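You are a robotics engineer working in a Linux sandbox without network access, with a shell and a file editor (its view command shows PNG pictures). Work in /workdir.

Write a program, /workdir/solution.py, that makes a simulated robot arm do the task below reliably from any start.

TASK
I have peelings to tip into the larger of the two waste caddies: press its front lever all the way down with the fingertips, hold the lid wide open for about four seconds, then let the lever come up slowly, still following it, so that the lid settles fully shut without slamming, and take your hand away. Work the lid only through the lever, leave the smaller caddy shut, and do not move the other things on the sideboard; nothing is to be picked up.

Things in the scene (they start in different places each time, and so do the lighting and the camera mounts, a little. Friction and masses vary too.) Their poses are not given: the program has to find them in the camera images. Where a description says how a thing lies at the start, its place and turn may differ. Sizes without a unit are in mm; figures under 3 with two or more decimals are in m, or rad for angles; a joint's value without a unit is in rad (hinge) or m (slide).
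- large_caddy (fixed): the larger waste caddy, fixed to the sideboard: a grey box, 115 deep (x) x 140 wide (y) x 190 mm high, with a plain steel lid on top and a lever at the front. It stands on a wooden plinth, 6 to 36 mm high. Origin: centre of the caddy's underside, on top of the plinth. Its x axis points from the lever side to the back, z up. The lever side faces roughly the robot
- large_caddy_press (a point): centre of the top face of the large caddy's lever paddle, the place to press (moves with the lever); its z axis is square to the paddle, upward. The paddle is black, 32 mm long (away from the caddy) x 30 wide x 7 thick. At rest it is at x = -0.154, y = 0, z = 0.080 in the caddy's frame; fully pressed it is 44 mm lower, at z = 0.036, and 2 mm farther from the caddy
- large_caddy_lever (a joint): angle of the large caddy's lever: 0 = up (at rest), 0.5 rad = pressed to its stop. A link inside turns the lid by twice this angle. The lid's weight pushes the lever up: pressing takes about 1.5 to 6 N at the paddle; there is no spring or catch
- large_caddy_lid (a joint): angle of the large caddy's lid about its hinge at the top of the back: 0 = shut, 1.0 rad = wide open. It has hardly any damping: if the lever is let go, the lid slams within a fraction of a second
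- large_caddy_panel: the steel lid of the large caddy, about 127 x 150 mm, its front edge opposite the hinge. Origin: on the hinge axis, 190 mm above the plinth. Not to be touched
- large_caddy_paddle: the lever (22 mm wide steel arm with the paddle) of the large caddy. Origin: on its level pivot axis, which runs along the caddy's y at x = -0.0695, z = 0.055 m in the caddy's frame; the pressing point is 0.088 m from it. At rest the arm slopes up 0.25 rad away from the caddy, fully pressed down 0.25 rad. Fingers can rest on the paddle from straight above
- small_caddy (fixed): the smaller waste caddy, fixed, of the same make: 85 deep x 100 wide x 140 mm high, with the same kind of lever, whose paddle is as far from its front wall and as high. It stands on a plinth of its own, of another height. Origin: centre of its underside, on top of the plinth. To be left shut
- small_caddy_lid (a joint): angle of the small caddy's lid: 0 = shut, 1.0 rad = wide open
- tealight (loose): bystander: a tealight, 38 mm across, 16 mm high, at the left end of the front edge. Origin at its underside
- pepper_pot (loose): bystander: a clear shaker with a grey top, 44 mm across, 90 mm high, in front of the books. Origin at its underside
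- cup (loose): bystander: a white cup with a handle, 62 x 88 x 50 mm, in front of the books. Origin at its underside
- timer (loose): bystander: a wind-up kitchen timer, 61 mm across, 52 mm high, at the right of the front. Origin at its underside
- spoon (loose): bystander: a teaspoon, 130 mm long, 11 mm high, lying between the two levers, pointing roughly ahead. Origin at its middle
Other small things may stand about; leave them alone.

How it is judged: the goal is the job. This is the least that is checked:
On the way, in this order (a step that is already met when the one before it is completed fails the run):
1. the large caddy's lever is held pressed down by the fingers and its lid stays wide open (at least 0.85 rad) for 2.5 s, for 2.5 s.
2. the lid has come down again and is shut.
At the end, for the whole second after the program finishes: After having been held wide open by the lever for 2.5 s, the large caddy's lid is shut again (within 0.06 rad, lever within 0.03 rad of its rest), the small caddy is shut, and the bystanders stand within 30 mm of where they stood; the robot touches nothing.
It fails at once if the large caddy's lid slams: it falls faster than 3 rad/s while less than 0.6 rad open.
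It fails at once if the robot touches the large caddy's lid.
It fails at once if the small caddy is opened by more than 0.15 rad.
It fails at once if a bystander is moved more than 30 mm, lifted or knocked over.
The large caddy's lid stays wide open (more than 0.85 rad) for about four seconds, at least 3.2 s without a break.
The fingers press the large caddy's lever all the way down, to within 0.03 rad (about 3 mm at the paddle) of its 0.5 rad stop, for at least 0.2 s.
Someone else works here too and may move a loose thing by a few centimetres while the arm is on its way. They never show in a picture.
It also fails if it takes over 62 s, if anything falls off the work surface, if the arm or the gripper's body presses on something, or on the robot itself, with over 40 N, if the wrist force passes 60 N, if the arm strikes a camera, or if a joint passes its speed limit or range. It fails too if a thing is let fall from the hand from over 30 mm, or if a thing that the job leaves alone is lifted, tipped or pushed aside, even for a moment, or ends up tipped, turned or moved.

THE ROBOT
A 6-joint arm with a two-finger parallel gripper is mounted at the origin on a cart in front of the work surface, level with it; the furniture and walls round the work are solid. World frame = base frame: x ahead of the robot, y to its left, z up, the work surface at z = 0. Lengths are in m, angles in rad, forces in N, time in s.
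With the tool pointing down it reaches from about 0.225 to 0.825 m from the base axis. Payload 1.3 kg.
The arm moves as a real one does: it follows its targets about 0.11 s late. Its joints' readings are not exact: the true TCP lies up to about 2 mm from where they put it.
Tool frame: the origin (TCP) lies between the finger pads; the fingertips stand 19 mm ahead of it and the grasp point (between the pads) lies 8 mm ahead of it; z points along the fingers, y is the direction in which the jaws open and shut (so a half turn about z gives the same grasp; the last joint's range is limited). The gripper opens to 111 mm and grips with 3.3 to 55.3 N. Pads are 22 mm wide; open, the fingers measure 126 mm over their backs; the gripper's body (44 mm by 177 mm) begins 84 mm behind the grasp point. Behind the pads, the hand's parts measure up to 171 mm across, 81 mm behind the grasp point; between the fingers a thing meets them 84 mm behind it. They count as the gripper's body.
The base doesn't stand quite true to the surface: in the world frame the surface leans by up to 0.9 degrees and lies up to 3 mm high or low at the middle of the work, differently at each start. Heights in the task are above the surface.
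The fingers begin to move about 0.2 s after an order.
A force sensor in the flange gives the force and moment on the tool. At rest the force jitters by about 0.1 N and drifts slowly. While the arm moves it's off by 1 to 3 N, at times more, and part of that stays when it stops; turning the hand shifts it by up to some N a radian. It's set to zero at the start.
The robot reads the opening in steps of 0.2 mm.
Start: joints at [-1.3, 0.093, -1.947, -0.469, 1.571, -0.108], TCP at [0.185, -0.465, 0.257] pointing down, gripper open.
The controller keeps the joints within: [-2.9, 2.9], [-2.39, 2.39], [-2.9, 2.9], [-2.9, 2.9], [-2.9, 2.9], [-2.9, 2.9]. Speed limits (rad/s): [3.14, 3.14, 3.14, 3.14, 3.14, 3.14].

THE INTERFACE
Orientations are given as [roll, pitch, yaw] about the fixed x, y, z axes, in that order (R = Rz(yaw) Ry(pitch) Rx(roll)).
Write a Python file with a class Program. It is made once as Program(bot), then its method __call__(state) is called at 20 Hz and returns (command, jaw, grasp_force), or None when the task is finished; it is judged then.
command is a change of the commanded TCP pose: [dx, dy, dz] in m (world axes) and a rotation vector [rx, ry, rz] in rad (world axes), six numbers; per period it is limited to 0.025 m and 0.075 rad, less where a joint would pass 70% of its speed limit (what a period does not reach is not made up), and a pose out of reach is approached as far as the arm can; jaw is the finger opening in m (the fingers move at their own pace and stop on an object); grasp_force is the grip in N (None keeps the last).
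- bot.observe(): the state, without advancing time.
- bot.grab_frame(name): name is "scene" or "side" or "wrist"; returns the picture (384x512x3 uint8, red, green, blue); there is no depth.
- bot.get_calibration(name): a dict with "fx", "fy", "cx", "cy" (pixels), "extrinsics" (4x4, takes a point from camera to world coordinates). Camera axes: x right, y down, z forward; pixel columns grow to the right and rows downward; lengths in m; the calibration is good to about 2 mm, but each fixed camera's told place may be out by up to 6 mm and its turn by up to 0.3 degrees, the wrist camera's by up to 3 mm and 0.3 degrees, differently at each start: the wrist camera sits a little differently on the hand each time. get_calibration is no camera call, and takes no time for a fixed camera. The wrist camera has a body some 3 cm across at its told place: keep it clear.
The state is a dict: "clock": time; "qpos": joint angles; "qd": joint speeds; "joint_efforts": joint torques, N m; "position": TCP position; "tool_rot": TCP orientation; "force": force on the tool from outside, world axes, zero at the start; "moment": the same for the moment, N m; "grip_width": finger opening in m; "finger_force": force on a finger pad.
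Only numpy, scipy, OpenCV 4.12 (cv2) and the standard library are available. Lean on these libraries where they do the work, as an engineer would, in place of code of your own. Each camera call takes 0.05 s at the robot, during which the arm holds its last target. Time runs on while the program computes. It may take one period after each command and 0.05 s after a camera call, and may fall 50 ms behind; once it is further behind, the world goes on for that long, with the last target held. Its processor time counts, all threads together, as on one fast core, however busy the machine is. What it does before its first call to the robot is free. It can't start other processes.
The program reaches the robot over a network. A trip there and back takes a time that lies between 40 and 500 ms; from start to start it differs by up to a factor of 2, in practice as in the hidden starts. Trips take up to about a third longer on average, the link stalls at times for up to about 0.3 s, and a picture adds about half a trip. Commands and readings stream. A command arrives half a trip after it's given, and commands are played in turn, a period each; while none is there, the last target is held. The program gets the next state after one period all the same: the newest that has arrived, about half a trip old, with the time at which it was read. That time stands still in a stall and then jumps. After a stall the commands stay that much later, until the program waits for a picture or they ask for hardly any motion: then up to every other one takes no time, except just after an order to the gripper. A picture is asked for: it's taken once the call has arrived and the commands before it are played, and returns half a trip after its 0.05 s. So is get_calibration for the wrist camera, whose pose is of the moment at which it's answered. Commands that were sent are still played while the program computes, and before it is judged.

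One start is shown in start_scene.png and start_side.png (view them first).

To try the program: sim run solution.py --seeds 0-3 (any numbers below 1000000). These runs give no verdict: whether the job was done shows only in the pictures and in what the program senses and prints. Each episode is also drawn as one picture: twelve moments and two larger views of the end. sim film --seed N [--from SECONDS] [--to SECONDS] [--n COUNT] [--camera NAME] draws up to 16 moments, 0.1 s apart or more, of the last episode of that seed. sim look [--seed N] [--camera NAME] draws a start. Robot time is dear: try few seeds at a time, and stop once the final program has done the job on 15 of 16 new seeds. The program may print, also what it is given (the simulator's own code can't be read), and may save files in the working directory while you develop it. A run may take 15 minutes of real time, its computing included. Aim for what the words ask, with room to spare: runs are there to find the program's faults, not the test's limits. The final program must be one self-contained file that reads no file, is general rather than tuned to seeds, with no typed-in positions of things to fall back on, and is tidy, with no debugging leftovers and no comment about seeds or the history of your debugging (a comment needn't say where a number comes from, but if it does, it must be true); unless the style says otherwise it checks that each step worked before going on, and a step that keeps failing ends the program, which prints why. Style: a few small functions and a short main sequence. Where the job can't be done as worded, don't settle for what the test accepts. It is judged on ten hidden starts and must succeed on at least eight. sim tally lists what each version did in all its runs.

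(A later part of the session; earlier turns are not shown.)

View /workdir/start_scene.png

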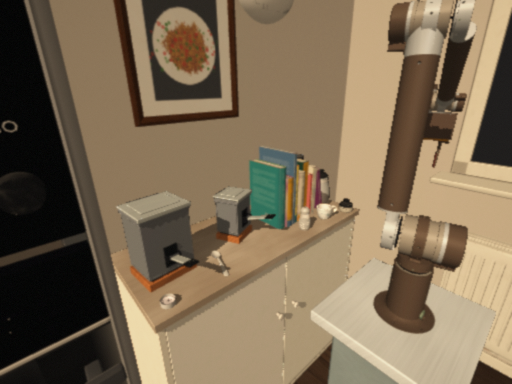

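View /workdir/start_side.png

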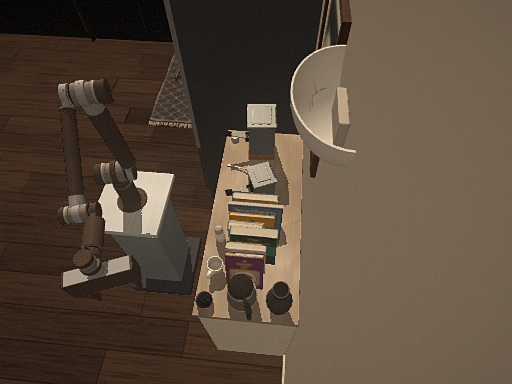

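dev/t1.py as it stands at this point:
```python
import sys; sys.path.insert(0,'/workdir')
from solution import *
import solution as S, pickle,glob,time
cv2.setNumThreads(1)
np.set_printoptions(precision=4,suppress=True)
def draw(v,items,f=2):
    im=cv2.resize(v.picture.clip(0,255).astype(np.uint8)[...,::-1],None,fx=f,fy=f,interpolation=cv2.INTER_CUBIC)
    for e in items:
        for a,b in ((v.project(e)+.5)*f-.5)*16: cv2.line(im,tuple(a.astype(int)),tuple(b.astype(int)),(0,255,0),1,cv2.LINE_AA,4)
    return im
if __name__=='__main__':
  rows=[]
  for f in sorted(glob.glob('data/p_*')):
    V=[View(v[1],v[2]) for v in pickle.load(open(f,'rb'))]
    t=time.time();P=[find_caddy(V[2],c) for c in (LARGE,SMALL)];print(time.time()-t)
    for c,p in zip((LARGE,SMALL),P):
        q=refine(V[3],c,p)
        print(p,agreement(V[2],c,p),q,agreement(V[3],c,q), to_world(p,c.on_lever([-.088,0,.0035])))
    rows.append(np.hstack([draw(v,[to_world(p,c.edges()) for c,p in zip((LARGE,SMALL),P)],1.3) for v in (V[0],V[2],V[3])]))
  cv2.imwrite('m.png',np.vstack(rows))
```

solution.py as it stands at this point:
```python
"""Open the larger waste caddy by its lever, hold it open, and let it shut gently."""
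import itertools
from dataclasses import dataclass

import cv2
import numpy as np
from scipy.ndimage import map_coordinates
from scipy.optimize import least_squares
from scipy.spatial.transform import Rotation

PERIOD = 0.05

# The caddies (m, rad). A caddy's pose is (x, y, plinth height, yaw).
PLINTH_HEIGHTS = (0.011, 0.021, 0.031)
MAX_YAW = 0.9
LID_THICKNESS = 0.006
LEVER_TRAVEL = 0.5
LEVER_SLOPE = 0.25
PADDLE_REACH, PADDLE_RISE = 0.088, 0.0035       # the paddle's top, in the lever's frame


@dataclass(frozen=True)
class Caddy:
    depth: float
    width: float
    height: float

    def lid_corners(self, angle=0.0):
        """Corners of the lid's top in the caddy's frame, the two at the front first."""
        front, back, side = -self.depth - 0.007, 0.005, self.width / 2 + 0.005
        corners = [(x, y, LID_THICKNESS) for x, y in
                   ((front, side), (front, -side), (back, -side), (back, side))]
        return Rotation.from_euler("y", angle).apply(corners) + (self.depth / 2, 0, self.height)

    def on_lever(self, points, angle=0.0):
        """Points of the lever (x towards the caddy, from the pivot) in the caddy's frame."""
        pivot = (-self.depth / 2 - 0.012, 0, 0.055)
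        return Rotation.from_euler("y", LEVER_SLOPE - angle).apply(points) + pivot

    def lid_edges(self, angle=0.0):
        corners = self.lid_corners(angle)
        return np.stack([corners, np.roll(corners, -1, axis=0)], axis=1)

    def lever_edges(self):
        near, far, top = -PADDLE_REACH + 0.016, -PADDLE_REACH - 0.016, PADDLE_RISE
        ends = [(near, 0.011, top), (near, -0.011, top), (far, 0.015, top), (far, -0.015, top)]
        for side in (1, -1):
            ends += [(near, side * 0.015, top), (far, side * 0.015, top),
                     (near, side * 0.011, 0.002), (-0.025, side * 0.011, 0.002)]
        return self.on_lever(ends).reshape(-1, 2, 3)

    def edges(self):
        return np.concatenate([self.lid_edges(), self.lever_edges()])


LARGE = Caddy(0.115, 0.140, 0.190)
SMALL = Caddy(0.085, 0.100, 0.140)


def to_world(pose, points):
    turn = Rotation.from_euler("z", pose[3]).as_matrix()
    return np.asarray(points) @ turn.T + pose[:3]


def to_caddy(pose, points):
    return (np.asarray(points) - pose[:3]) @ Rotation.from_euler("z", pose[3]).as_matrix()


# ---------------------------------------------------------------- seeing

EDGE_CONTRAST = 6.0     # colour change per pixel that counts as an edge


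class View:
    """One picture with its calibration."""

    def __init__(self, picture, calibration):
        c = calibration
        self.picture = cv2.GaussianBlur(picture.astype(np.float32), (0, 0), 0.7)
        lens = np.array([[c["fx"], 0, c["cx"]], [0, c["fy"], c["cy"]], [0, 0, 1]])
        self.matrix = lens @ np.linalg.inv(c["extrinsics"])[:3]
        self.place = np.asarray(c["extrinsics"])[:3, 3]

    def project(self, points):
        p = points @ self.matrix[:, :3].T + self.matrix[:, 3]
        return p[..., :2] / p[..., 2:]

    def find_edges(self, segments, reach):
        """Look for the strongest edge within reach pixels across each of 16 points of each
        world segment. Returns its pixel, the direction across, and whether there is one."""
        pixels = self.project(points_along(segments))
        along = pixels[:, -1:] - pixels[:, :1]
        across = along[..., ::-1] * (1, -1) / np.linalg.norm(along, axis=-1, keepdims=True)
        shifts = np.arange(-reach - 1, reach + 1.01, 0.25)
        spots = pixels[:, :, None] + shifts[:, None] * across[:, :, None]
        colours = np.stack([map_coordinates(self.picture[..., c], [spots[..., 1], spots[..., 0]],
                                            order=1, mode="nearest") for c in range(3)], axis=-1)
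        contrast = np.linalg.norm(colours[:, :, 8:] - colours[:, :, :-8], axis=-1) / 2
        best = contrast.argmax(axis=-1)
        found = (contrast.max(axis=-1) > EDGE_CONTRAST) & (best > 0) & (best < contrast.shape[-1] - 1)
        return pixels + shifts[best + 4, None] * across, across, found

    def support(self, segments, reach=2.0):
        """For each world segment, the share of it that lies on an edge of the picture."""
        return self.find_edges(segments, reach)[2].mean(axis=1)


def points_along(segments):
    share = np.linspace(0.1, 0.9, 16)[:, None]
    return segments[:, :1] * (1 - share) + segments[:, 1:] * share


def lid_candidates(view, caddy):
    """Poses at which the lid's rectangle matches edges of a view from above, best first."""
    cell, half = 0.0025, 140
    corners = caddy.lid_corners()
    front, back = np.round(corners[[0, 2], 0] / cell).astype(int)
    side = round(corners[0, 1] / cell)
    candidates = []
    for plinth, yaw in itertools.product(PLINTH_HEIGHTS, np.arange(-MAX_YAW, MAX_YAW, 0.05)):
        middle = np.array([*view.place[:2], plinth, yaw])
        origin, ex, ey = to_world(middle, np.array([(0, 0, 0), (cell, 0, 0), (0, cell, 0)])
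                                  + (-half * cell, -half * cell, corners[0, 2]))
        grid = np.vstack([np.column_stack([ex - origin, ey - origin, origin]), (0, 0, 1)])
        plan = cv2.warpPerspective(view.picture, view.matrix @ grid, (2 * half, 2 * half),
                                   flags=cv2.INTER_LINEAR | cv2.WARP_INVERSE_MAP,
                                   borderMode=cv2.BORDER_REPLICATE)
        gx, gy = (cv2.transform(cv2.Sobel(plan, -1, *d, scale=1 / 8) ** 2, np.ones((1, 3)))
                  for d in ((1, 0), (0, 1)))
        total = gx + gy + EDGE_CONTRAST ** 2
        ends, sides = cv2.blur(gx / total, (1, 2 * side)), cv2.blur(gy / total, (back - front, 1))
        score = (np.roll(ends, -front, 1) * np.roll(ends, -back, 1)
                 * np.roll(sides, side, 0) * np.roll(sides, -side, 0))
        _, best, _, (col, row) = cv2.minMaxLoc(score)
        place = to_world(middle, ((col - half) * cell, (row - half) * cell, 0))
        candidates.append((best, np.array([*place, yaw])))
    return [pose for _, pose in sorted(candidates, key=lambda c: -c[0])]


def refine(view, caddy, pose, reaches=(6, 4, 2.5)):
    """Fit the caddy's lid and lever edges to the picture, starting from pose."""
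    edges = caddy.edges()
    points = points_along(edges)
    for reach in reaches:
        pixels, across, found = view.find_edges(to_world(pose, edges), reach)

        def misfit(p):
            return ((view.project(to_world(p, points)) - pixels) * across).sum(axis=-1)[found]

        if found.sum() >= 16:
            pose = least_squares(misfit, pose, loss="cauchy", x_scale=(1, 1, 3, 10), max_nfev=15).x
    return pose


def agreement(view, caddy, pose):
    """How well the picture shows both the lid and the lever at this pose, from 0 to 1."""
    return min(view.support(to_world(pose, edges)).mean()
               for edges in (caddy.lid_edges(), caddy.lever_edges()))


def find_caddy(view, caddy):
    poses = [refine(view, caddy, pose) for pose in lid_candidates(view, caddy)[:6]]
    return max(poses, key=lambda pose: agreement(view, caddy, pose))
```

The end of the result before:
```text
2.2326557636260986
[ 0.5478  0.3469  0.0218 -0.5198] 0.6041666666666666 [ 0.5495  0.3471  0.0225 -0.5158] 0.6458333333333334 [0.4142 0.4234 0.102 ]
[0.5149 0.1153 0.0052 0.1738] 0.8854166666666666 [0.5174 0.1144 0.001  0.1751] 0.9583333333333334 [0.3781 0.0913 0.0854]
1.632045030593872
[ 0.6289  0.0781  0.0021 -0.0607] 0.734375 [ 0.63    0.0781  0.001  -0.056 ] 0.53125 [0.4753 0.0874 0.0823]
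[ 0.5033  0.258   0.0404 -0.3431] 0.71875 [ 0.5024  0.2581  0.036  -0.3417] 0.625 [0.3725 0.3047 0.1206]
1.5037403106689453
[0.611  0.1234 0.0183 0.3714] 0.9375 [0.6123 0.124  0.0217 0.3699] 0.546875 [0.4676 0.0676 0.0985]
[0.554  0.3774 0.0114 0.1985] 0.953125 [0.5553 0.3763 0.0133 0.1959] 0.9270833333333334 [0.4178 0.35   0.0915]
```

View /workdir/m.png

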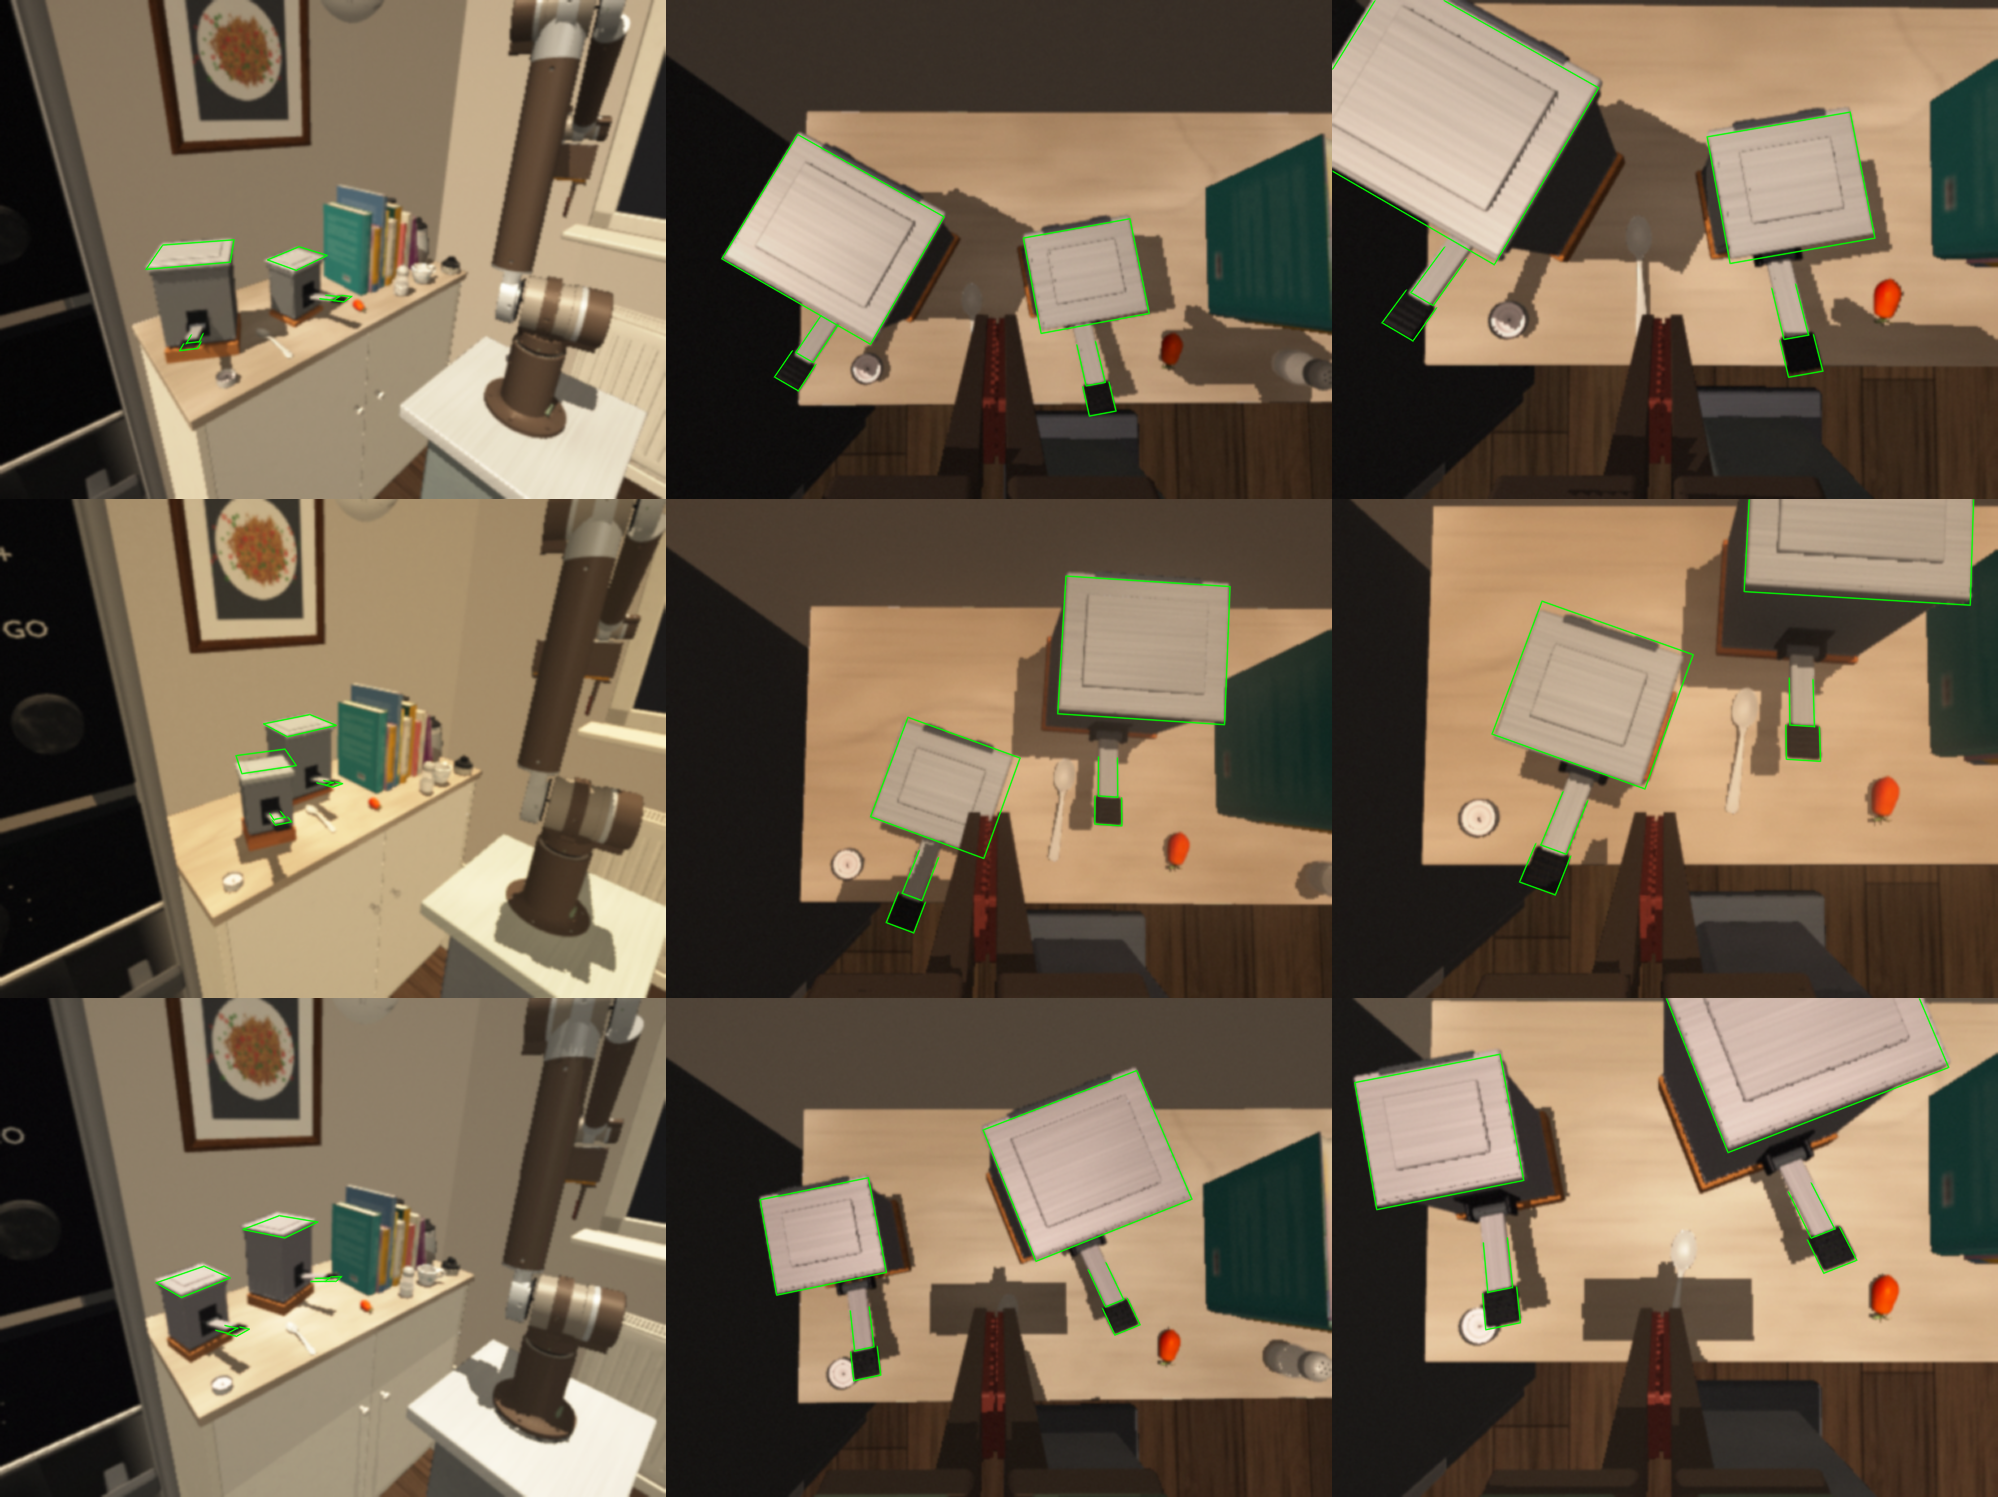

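```bash
cd /workdir; python3 - <<'E'
s=open('solution.py').read()
old=s[s.index("        best = contrast.argmax(axis=-1)"):s.index("    def support")]
new='''        inner, shifts = contrast[..., 1:-1], shifts[5:-5]
        is_edge = (inner > EDGE_CONTRAST) & (inner >= contrast[..., :-2]) & (inner >= contrast[..., 2:])
        merit = is_edge * inner / (inner + EDGE_CONTRAST) * np.exp(-(shifts / reach) ** 2)
        return pixels + shifts[merit.argmax(axis=-1), None] * across, across, is_edge.any(axis=-1)

'''
s=s.replace(old,new).replace("Look for the strongest edge","Look for a clear, near edge")
s+='''

# ---------------------------------------------------------------- planning

BACK_LEAN = 0.35                # keeps the wrist camera away from the rising lid
FINGERTIPS = np.array([(x, y, 0.019) for x in (-0.011, 0.011) for y in (-0.007, 0.007)])
WRIST_CAMERA = np.array([0.086, 0, -0.145])
HAND_OUTLINE = np.array(
    list(itertools.product((-0.022, 0.022), np.linspace(-0.0885, 0.0885, 9), (-0.073, -0.11, -0.15)))
    + list(WRIST_CAMERA + list(itertools.product((-0.015, 0.015), repeat=3))))
WORKSPACE_Y = (-0.065, 0.545)   # the hand stays inside this lane, clear of the furniture
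SURVEY_PLACES = ((0.48, 0.22, 0.66), (0.50, 0.12, 0.66), (0.50, 0.32, 0.66))   # of the camera


def hand_rotation(yaw, turn=0.0, side_lean=0.0):
    """Fingers down, the hand leaning back from a caddy of that yaw."""
    return Rotation.from_euler("ZYXZX", (yaw, -BACK_LEAN, side_lean, turn, np.pi))


def camera_at(place, yaw=0.0):
    """The tool pose that has the wrist camera look down from place."""
    rotation = hand_rotation(yaw)
    return place - rotation.apply(WRIST_CAMERA), rotation


def tcp_on_paddle(pose, rotation, angle):
    """The TCP position at which the shut fingertips hold the large caddy's lever at angle."""
    centre, above = to_world(pose, LARGE.on_lever(
        [(-PADDLE_REACH, 0, PADDLE_RISE), (-PADDLE_REACH, 0, PADDLE_RISE + 1)], angle))
    normal, tips = above - centre, rotation.apply(FINGERTIPS)
    touching = (tips.mean(axis=0) + tips[tips[:, 2].argsort()[:2]].mean(axis=0)) / 2
    return centre - touching - normal * ((tips - touching) @ normal).min()


def clearance(points, large, small):
    """The least distance from the points to the caddies, the lid's sweep and the lane's sides."""
    boxes = ((large, (-0.066, -0.075, 0), (0.07, 0.075, 0.31)),
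             (small, (-0.051, -0.055, 0), (0.05, 0.055, 0.15)),
             (small, (-0.156, -0.015, 0), (-0.051, 0.015, 0.085)))
    gaps = [points[:, 1].min() - WORKSPACE_Y[0], WORKSPACE_Y[1] - points[:, 1].max()]
    for pose, low, high in boxes:
        local = to_caddy(pose, points)
        gaps.append(np.linalg.norm(local - np.clip(local, low, high), axis=1).min())
    return min(gaps)


def choose_rotation(large, small):
    """The hand's rotation for pressing: square to the lever, unless another leaves more room."""
    options = []
    for turn, lean in itertools.product(np.linspace(-0.6, 0.6, 9), np.linspace(-0.3, 0.3, 7)):
        rotation = hand_rotation(large[3], turn, lean)
        room = min(clearance(rotation.apply(HAND_OUTLINE) + tcp_on_paddle(large, rotation, angle),
                             large, small) for angle in (0, LEVER_TRAVEL))
        options.append((min(room, 0.03) - 0.003 * abs(turn) - 0.01 * abs(lean), room, rotation))
    _, room, rotation = max(options, key=lambda option: option[0])
    print(f"the hand has {room * 1000:.0f} mm of room")
    if room < 0.005:
        raise Failure("there is no room for the hand at the lever")
    return rotation


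# ---------------------------------------------------------------- moving

class Failure(Exception):
    """A step did not work."""


class Arm:
    """The newest state and the basic moves. Moves are generators of one command a period."""

    def __init__(self, bot):
        self.bot = bot
        self.state = bot.observe()
        self.jaw = 0.111

    def look(self, camera):
        view = View(self.bot.grab_frame(camera), self.bot.get_calibration(camera))
        self.state = self.bot.observe()
        return view

    def error_to(self, position, rotation):
        turn = rotation * Rotation.from_euler("xyz", self.state["tool_rot"]).inv()
        return np.r_[position - self.state["position"], turn.as_rotvec()]

    def wait(self, seconds):
        end = self.state["clock"] + seconds
        while self.state["clock"] < end:
            yield np.zeros(6)

    def move_to(self, position, rotation, speed=0.2):
        """Go in a straight line, and come to rest within a millimetre."""
        for _ in range(3):
            change = self.error_to(position, rotation)
            seconds = 0.3 + max(np.linalg.norm(change[:3]) / speed, np.linalg.norm(change[3:]) / 0.6)
            for share in np.diff(eased(seconds)):
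                yield change * share
            for _ in self.wait(1.2):
                yield np.zeros(6)
                error = self.error_to(position, rotation)
                if (np.linalg.norm(error[:3]) < 0.001 and np.linalg.norm(error[3:]) < 0.01
                        and np.abs(self.state["qd"]).max() < 0.01):
                    return
        raise Failure("the arm does not reach its target")


def eased(seconds):
    """Progress from 0 to 1, a value a period, starting and ending at rest."""
    return (1 - np.cos(np.linspace(0, np.pi, round(seconds / PERIOD) + 1))) / 2


class LeverStroke:
    """Moves the fingertips along the paddle's arc; angle is the commanded lever angle."""

    def __init__(self, pose, rotation, angle):
        self.pose, self.rotation, self.angle = pose, rotation, angle

    def tcp(self, angle):
        return tcp_on_paddle(self.pose, self.rotation, angle)

    def step_to(self, angle):
        change = self.tcp(angle) - self.tcp(self.angle)
        self.angle = angle
        return np.r_[change, 0, 0, 0]

    def glide_to(self, angle, seconds):
        for next_angle in self.angle + (angle - self.angle) * eased(seconds)[1:]:
            yield self.step_to(next_angle)


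# ---------------------------------------------------------------- the job

def job(arm):
    yield from arm.move_to(*camera_at(np.array(SURVEY_PLACES[0])))
    view = arm.look("wrist")
    large, small = find_caddy(view, LARGE), find_caddy(view, SMALL)
    print(large, small, agreement(view, LARGE, large), agreement(view, SMALL, small), arm.state['clock'])
    close_up = camera_at(to_world(large, (-0.04, 0, 0.47)), large[3])
    yield from arm.move_to(*close_up)
    view = arm.look("wrist")
    large = refine(view, LARGE, large)
    print(large, agreement(view, LARGE, large), arm.state['clock'])
    rotation = choose_rotation(large, small)
    stroke = LeverStroke(large, rotation, -0.15)
    arm.jaw = 0.0
    yield from arm.move_to(stroke.tcp(-0.15) + (0, 0, 0.15), rotation)
    yield from arm.move_to(stroke.tcp(-0.15), rotation, 0.1)
    arm.look("wrist"); arm.look("side"); arm.look("scene")
    f0 = arm.state["force"][2]
    yield from stroke.glide_to(0.35, 3)
    while stroke.angle < 0.65 and arm.state["force"][2] - f0 < 12:
        yield stroke.step_to(stroke.angle + 0.06 * PERIOD)
    print('stop', stroke.angle, arm.state['position'] - stroke.tcp(0.5), arm.state['clock'])
    yield from arm.wait(1.5)
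    arm.look("wrist"); arm.look("side"); arm.look("scene")
    yield from arm.wait(0.5)
    yield from stroke.glide_to(-0.15, 5)
    yield from arm.wait(0.5)
    yield from arm.move_to(stroke.tcp(-0.15) + (0, 0, 0.15), rotation)
    arm.jaw = 0.111
    yield from arm.move_to(*close_up)
    arm.look("wrist")


class Program:
    def __init__(self, bot):
        self.arm = Arm(bot)
        self.commands = job(self.arm)

    def __call__(self, state):
        self.arm.state = state
        try:
            command = next(self.commands, None)
        except Failure as failure:
            print("stopped:", failure)
            return None
        return None if command is None else (command, self.arm.jaw, 20.0)
'''
open('solution.py','w').write(s)
E
cat > dev/mk.sh <<'E'
#!/bin/bash
# builds a logging copy of the solution
cat /workdir/solution.py - > /workdir/dev/logged.py <<'P'

import pickle, time
np.set_printoptions(precision=4, suppress=True)
_P = Program
class _Bot:
    def __init__(s, b): s.b = b; s.views = []
    def observe(s): return s.b.observe()
    def grab_frame(s, n): s.im = s.b.grab_frame(n); return s.im
    def get_calibration(s, n):
        c = s.b.get_calibration(n); s.views.append((n, s.im, c, s.b.observe())); return c
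class Program(_P):
    def __init__(s, bot):
        s.wb = _Bot(bot); s.log = []; super().__init__(s.wb)
    def __call__(s, st):
        r = super().__call__(st); s.log.append((st, r))
        if r is None:
            f = f'/workdir/data/r_{time.time_ns()}.pkl'; print(f)
            pickle.dump((s.wb.views, s.log), open(f, 'wb'))
        return r
P
E
chmod +x dev/mk.sh; dev/mk.sh; python3 dev/t1.py; python3 - <<'E'
from solution import *
import time
for L,S in [([.5478,.3469,.0218,-.5198],[.5149,.1153,.0052,.1738]),([.611,.1234,.0183,.3714],[.554,.377,.011,.2]),([.6289,.0781,.002,-.06],[.5033,.258,.03,-.343]),([.6,.37,.0218,-.55],[.5149,.1153,.0052,.1738])]:
    t=time.time();r=choose_rotation(np.array(L),np.array(S));print(time.time()-t,(Rotation.from_euler('ZY',(L[3],-BACK_LEAN)).inv()*r*Rotation.from_euler('x',np.pi)).as_euler('XZY').round(2), tcp_on_paddle(np.array(L),r,0))
E
```

```text
1.2023341655731201
[ 0.5478  0.3469  0.0219 -0.5166] 0.7395833333333334 [ 0.5494  0.347   0.0226 -0.5152] 0.6979166666666666 [0.4139 0.4229 0.102 ]
[0.5183 0.1215 0.024  0.1897] 0.9375 [0.5185 0.1162 0.0085 0.1726] 0.828125 [0.3819 0.0953 0.1041]
1.1635887622833252
[ 0.6289  0.0781  0.0021 -0.0607] 0.734375 [ 0.6301  0.0782  0.0011 -0.0561] 0.65625 [0.4753 0.0874 0.0823]
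[ 0.5042  0.2605  0.04   -0.3228] 0.8541666666666666 [ 0.5028  0.2586  0.0372 -0.3347] 0.7291666666666666 [0.3724 0.3046 0.1202]
1.121199131011963
[0.6109 0.1234 0.018  0.3713] 0.9375 [0.6123 0.1242 0.0216 0.3714] 0.578125 [0.4675 0.0676 0.0982]
[0.5545 0.3766 0.0143 0.1984] 0.9895833333333334 [0.5553 0.3764 0.0132 0.1969] 0.96875 [0.4183 0.3492 0.0945]
Traceback (most recent call last):
  File "<stdin>", line 4, in <module>
  File "/workdir/solution.py", line 215, in choose_rotation
    rotation = hand_rotation(large[3], turn, lean)
  File "/workdir/solution.py", line 181, in hand_rotation
    return Rotation.from_euler("ZYXZX", (yaw, -BACK_LEAN, side_lean, turn, np.pi))
           ~~~~~~~~~~~~~~~~~~~^^^^^^^^^^^^^^^^^^^^^^^^^^^^^^^^^^^^^^^^^^^^^^^^^^^^
  File "scipy/spatial/transform/_rotation.pyx", line 1413, in scipy.spatial.transform._rotation.Rotation.from_euler
ValueError: Expected axis specification to be a non-empty string of upto 3 characters, got ZYXZX
```

```bash
cd /workdir; python3 - <<'E'
s=open('solution.py').read()
s=s.replace('''    return Rotation.from_euler("ZYXZX", (yaw, -BACK_LEAN, side_lean, turn, np.pi))''','''    lean = Rotation.from_euler("ZYX", (yaw, -BACK_LEAN, side_lean))
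    return lean * Rotation.from_euler("ZX", (turn, np.pi))''')
open('solution.py','w').write(s)
E
dev/mk.sh; python3 - <<'E'
from solution import *
import time
for L,S in [([.5478,.3469,.0218,-.5198],[.5149,.1153,.0052,.1738]),([.611,.1234,.0183,.3714],[.554,.377,.011,.2]),([.6289,.0781,.002,-.06],[.5033,.258,.03,-.343]),([.6,.37,.0218,-.55],[.5149,.1153,.0052,.1738])]:
    t=time.time();r=choose_rotation(np.array(L),np.array(S));print(time.time()-t,(Rotation.from_euler('ZY',(L[3],-BACK_LEAN)).inv()*r*Rotation.from_euler('x',np.pi)).as_euler('XZY').round(2), tcp_on_paddle(np.array(L),r,0))
E
sim run dev/logged.py --seeds 2-3
```

```text
the hand has 37 mm of room
0.02986884117126465 [ 0.  -0.6  0. ] [0.41176217 0.42117581 0.12601315]
the hand has 31 mm of room
0.02781534194946289 [0.  0.3 0. ] [0.46648616 0.06885981 0.12211886]
the hand has 32 mm of room
0.027944087982177734 [0. 0. 0.] [0.47469941 0.08736315 0.10490575]
the hand has 32 mm of room
0.02936840057373047 [ 0.2 -0.6  0. ] [0.46547766 0.45136949 0.126192  ]
seed 2: ran (31.58 s, 0.68 s of it while the program computed)
  peaks (forces smoothed over 0.04 s; joint_speed as a share of its limit): {'wrist_N': 17.41, 'joint_speed': 0.28}
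  printed:
    [ 0.5524  0.3429  0.0245 -0.5138] [0.5185 0.117  0.0141 0.1707] 0.65625 0.890625 6.275
    [ 0.5525  0.3428  0.0253 -0.5152] 0.6875 9.425
    the hand has 32 mm of room
    stop 0.45500000000000007 [-0.0019  0.0013  0.0082] 18.6333
    /workdir/data/r_1799219777365946606.pkl
seed 3: ran (30.67 s, 0.73 s of it while the program computed)
  peaks (forces smoothed over 0.04 s; joint_speed as a share of its limit): {'wrist_N': 21.74, 'joint_speed': 0.29}
  printed:
    [0.6113 0.1234 0.0183 0.3711] [0.554  0.3777 0.0103 0.1988] 0.953125 0.96875 6.0917
    [0.6113 0.1254 0.0208 0.3704] 0.5625 9.3
    the hand has 33 mm of room
    stop 0.4820000000000001 [-0.0014 -0.0011  0.0041] 18.3833
    /workdir/data/r_1799219775801167609.pkl
seed 2 drawn, picture: /workdir/pics/film_6_2.png
seed 3 drawn, picture: /workdir/pics/film_6_3.png
2 run
```

```bash
cd /workdir; cat > dev/show.py <<'E'
import sys; sys.path.insert(0,'/workdir'); sys.path.insert(0,'/workdir/dev')
from t1 import *
rows=[]
for f in sys.argv[1:]:
    V,L=pickle.load(open(f,'rb'))
    W=[View(v[1],v[2]) for v in V]
    p=refine(W[1],LARGE,find_caddy(W[0],LARGE))
    rows.append(np.hstack([draw(W[0],[to_world(p,LARGE.edges())],1),draw(W[1],[to_world(p,LARGE.edges())],1),V[2][1][...,::-1],V[5][1][...,::-1]]))
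    rows.append(np.hstack([draw(W[i],[to_world(p,LARGE.lid_edges(a))],3)[y:y+384,x:x+512] for i,a,x,y in ((3,0,550,220),(6,1,550,220),(4,0,300,420),(7,1,300,420))]))
    for st,r in L:
        if r is not None and 14<st['clock']<24 and (17.3<st['clock']<19.6 or round(st['clock']*20)%6==0): print(round(st['clock'],2),(st['position']*1000).round(1),st['force'].round(1),round(r[0][2]*1000,2))
cv2.imwrite('m.png',np.vstack(rows))
E
python3 dev/show.py data/r_1799219777365946606.pkl data/r_1799219775801167609.pkl
```

View /workdir/m.png

View /workdir/pics/film_6_2.png

```text
14.08 [421.1 413.8 142.1] [0.1 0.6 0. ] -0.25
14.38 [421.1 413.8 141.1] [0.1 0.5 0.1] -0.58
14.68 [420.8 413.5 138.1] [0.1 0.6 0.2] -0.87
14.98 [420.5 414.  135.2] [-2.3 -1.4  4.5] -1.09
15.28 [418.8 414.8 128.4] [-0.8  0.1  4. ] -1.2
15.58 [417.4 415.5 121.2] [ 2.1 -0.3  3.2] -1.2
15.88 [413.4 417.9 112.8] [ 1.9 -0.4  3.1] -1.06
16.18 [411.9 419.1 106.1] [ 1.4 -0.5  2.7] -0.81
16.48 [411.8 419.3 100.8] [ 1.3 -0.5  2.6] -0.48
16.78 [411.8 419.3  97.5] [ 0.9 -0.6  2.1] -0.1
17.08 [411.7 419.4  96.2] [0.6 0.2 2.2] -0.29
17.33 [411.9 419.3  94.9] [0.6 0.2 2. ] -0.29
17.38 [411.9 419.3  94.7] [0.6 0.2 2. ] -0.29
17.43 [412.  419.3  94.4] [ 0.7 -0.1  1.9] -0.29
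17.48 [412.  419.3  94.1] [1.  0.  1.7] -0.29
17.53 [412.  419.2  93.9] [1.1 0.  1.8] -0.29
17.58 [412.1 419.2  93.6] [ 1.  -0.2  2.1] -0.29
17.63 [412.  419.3  93.2] [ 0.8 -0.2  2. ] -0.29
17.68 [411.9 419.3  92.9] [0.7 0.  1.6] -0.29
17.73 [411.9 419.3  92.6] [ 0.7 -0.   1.9] -0.29
17.78 [411.9 419.3  92.3] [0.6 0.  2. ] -0.29
17.83 [412.  419.3  92.1] [0.9 0.2 2. ] -0.29
17.88 [411.9 419.3  91.8] [0.6 0.  1.9] -0.29
17.93 [411.9 419.4  91.4] [0.5 0.  2. ] -0.29
17.98 [411.9 419.4  91.1] [0.6 0.3 2. ] -0.29
18.03 [411.9 419.3  90.9] [ 0.6 -0.1  2.2] -0.29
18.08 [412.1 419.3  90.7] [0.  0.  3.2] -0.29
18.13 [412.1 419.4  90.6] [-0.8 -0.3  4.1] -0.29
18.18 [412.1 419.4  90.6] [-1.5 -0.9  5. ] -0.29
18.23 [412.1 419.4  90.6] [-2.  -1.3  6.1] -0.29
18.28 [412.1 419.5  90.5] [-2.4 -1.7  6.9] -0.29
18.33 [412.1 419.5  90.5] [-2.9 -2.2  7.5] -0.29
18.38 [412.1 419.6  90.5] [-3.4 -2.9  8.7] -0.29
18.43 [412.2 419.6  90.4] [-4.1 -3.2  9.6] -0.29
18.48 [412.1 419.6  90.4] [-4.4 -3.6  9.9] -0.28
18.53 [412.2 419.7  90.4] [-4.9 -4.1 10.5] -0.28
18.58 [412.2 419.7  90.4] [-5.5 -4.5 11.6] -0.28
18.63 [412.2 419.7  90.3] [-5.8 -4.9 12.2] 0.0
18.68 [412.2 419.8  90.3] [-6.  -5.6 12.9] 0.0
18.73 [412.2 419.8  90.3] [-6.6 -5.9 13.7] 0.0
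18.78 [412.2 419.9  90.3] [-7.1 -6.3 14.6] 0.0
18.83 [412.2 419.9  90.3] [-7.2 -6.7 14.9] 0.0
18.88 [412.2 419.9  90.3] [-7.3 -6.7 14.8] 0.0
18.93 [412.2 419.9  90.3] [-7.4 -6.8 15.1] 0.0
18.98 [412.2 419.9  90.3] [-7.6 -6.5 14.8] 0.0
19.03 [412.2 419.9  90.3] [-7.4 -6.6 15.1] 0.0
19.08 [412.2 419.9  90.3] [-7.4 -6.7 15. ] 0.0
19.13 [412.2 419.9  90.3] [-7.5 -6.5 14.9] 0.0
19.18 [412.2 419.9  90.3] [-7.5 -6.5 14.8] 0.0
19.23 [412.2 419.9  90.3] [-7.3 -6.7 14.9] 0.0
19.28 [412.2 419.9  90.3] [-7.6 -6.4 14.8] 0.0
19.33 [412.2 419.9  90.3] [-7.4 -6.6 14.9] 0.0
19.38 [412.2 419.9  90.3] [-7.3 -6.7 14.8] 0.0
19.43 [412.2 419.9  90.3] [-7.5 -6.6 15. ] 0.0
19.48 [412.2 419.9  90.3] [-7.6 -6.5 14.8] 0.0
19.53 [412.2 419.9  90.3] [-7.3 -6.6 14.8] 0.0
19.58 [412.2 419.9  90.3] [-7.5 -6.4 14.9] 0.0
19.78 [412.2 419.9  90.3] [-7.6 -6.6 14.9] 0.0
20.08 [412.2 419.9  90.3] [-7.4 -6.5 14.9] 0.0
21.0 [412.2 419.9  90.3] [-7.4 -6.6 14.9] 0.0
21.3 [412.2 419.9  90.3] [-7.6 -6.5 14.8] 0.0
21.6 [412.2 419.9  90.3] [-7.6 -6.6 15. ] 0.13
21.9 [412.2 419.9  90.3] [-7.5 -6.6 14.8] 0.29
22.2 [412.2 419.9  90.3] [-7.3 -6.3 15.1] 0.45
22.5 [412.  419.7  90.3] [-3.8 -3.6 12.8] 0.59
22.8 [411.8 419.   90.5] [1.7 2.1 5.7] 0.71
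23.1 [408.2 418.4  91.7] [-0.5  1.   1.1] 0.8
23.4 [408.1 421.2 101. ] [-2.1  0.7  1.4] 0.87
23.7 [411.9 420.  108.5] [-2.4  1.5  3.3] 0.89
14.08 [469.2  71.4 132.1] [-2.5 -0.  -1. ] -0.95
14.38 [468.3  71.1 128.8] [-3.9 -0.6  4.9] -1.13
14.68 [466.6  70.4 121.7] [-1.2 -0.4  3.6] -1.21
14.98 [465.2  70.  114.3] [ 2.5 -0.4  3.2] -1.16
15.28 [462.5  69.7 105.7] [1.3 0.  3. ] -0.99
15.58 [461.9  69.6  99.5] [1.1 0.5 2.6] -0.71
15.88 [461.8  69.7  95. ] [0.9 0.  2.6] -0.35
16.18 [461.8  69.7  92.6] [ 0.5 -0.3  2.4] -0.29
16.48 [462.   69.7  91.6] [ 0.1 -0.   2.5] -0.29
16.78 [462.2  69.6  90. ] [-0.3  0.9  2.2] -0.28
17.08 [462.3  69.5  88.1] [-0.6  1.6  2.4] -0.28
17.33 [462.1  69.1  86.5] [-0.9  1.3  1.9] -0.28
17.38 [462.1  69.1  86.2] [-1.2  1.3  2.1] -0.28
17.43 [462.2  69.1  86. ] [-1.2  1.4  2.1] -0.28
17.48 [462.2  69.1  85.7] [-1.   1.4  2.1] -0.28
17.53 [462.3  69.1  85.4] [-1.   1.4  1.9] -0.28
17.58 [462.2  69.   85.1] [-1.2  1.4  2. ] -0.28
17.63 [462.2  68.9  84.7] [-1.   1.   1.8] -0.28
17.68 [462.2  68.9  84.4] [-1.1  1.2  2.2] -0.28
17.73 [462.2  68.9  84.2] [-1.1  1.4  1.8] -0.28
17.78 [462.3  68.9  83.9] [-1.1  1.4  1.8] -0.28
17.83 [462.3  68.9  83.7] [-1.1  1.4  2. ] -0.28
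17.88 [462.4  68.9  83.4] [-0.9  1.4  1.7] -0.28
17.93 [462.4  68.9  83.1] [-1.   1.3  1.8] -0.28
17.98 [462.3  68.7  82.7] [-1.1  1.   1.6] -0.28
18.03 [462.4  68.7  82.4] [-1.3  0.8  2. ] -0.28
18.08 [462.4  68.8  82.2] [-1.5  0.9  2.4] -0.28
18.13 [462.5  68.7  82.1] [-2.7  0.5  3.8] -0.28
18.18 [462.5  68.8  82.1] [-4.   0.2  5.2] -0.28
18.23 [462.5  68.7  82. ] [-5.6  0.2  7. ] -0.28
18.28 [462.6  68.8  82. ] [-7.1 -0.   8.6] -0.28
18.33 [462.6  68.7  81.9] [-8.5 -0.  10.3] -0.28
18.38 [462.6  68.8  81.9] [-9.9 -0.6 11.7] 0.0
18.43 [462.6  68.7  81.9] [-11.6  -0.7  13.3] 0.0
18.48 [462.6  68.7  81.8] [-13.1  -0.8  14.5] 0.0
18.53 [462.7  68.8  81.8] [-14.1  -1.   15.5] 0.0
18.58 [462.7  68.7  81.8] [-14.4  -1.3  15.6] 0.0
18.63 [462.6  68.7  81.8] [-14.5  -1.2  15.7] 0.0
18.68 [462.7  68.8  81.8] [-14.6  -1.1  15.8] 0.0
18.73 [462.7  68.7  81.8] [-14.5  -1.   15.9] 0.0
18.78 [462.7  68.7  81.8] [-14.5  -1.2  15.6] 0.0
18.83 [462.7  68.7  81.8] [-14.3  -1.1  15.7] 0.0
18.88 [462.7  68.7  81.8] [-14.4  -1.1  15.6] 0.0
18.93 [462.7  68.7  81.8] [-14.8  -1.3  15.7] 0.0
18.98 [462.7  68.7  81.8] [-14.6  -1.   15.8] 0.0
19.03 [462.7  68.7  81.8] [-14.7  -1.2  16. ] 0.0
19.08 [462.7  68.7  81.8] [-14.7  -1.2  15.9] 0.0
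19.13 [462.7  68.7  81.8] [-14.6  -0.9  15.8] 0.0
19.18 [462.7  68.7  81.8] [-14.7  -1.2  15.9] 0.0
19.23 [462.7  68.7  81.8] [-14.8  -1.1  15.6] 0.0
19.28 [462.7  68.7  81.8] [-14.6  -1.1  15.7] 0.0
19.33 [462.7  68.7  81.8] [-14.7  -1.2  15.8] 0.0
19.38 [462.7  68.7  81.8] [-14.7  -1.2  15.8] 0.0
19.43 [462.7  68.7  81.8] [-14.6  -1.3  15.9] 0.0
19.48 [462.7  68.7  81.8] [-14.7  -1.1  15.8] 0.0
19.53 [462.7  68.7  81.8] [-14.7  -1.2  15.9] 0.0
19.58 [462.7  68.7  81.8] [-14.7  -1.1  15.6] 0.0
19.78 [462.7  68.7  81.8] [-14.6  -1.2  15.7] 0.0
20.72 [462.7  68.7  81.8] [-14.8  -1.1  15.9] 0.0
21.02 [462.7  68.7  81.8] [-14.8  -1.   15.6] 0.07
21.32 [462.6  68.7  81.8] [-14.7  -1.1  15.7] 0.25
21.62 [462.7  68.7  81.8] [-14.8  -1.4  17.4] 0.41
21.92 [462.5  68.8  82. ] [-3.4  0.2  6.5] 0.56
22.22 [461.1  68.1  84.1] [-3.  -0.3  0.8] 0.7
22.52 [460.8  67.7  89.9] [-5.1 -0.6  1.3] 0.81
22.82 [461.4  67.6  95.8] [-5.8 -1.   1.9] 0.88
23.12 [462.3  67.6 101.4] [-5.7 -1.   1.7] 0.92
23.42 [463.1  67.8 107.3] [-5.9 -1.4  2.6] 0.93
23.72 [463.9  68.1 112.8] [-5.9 -1.1  2.9] 0.9
```

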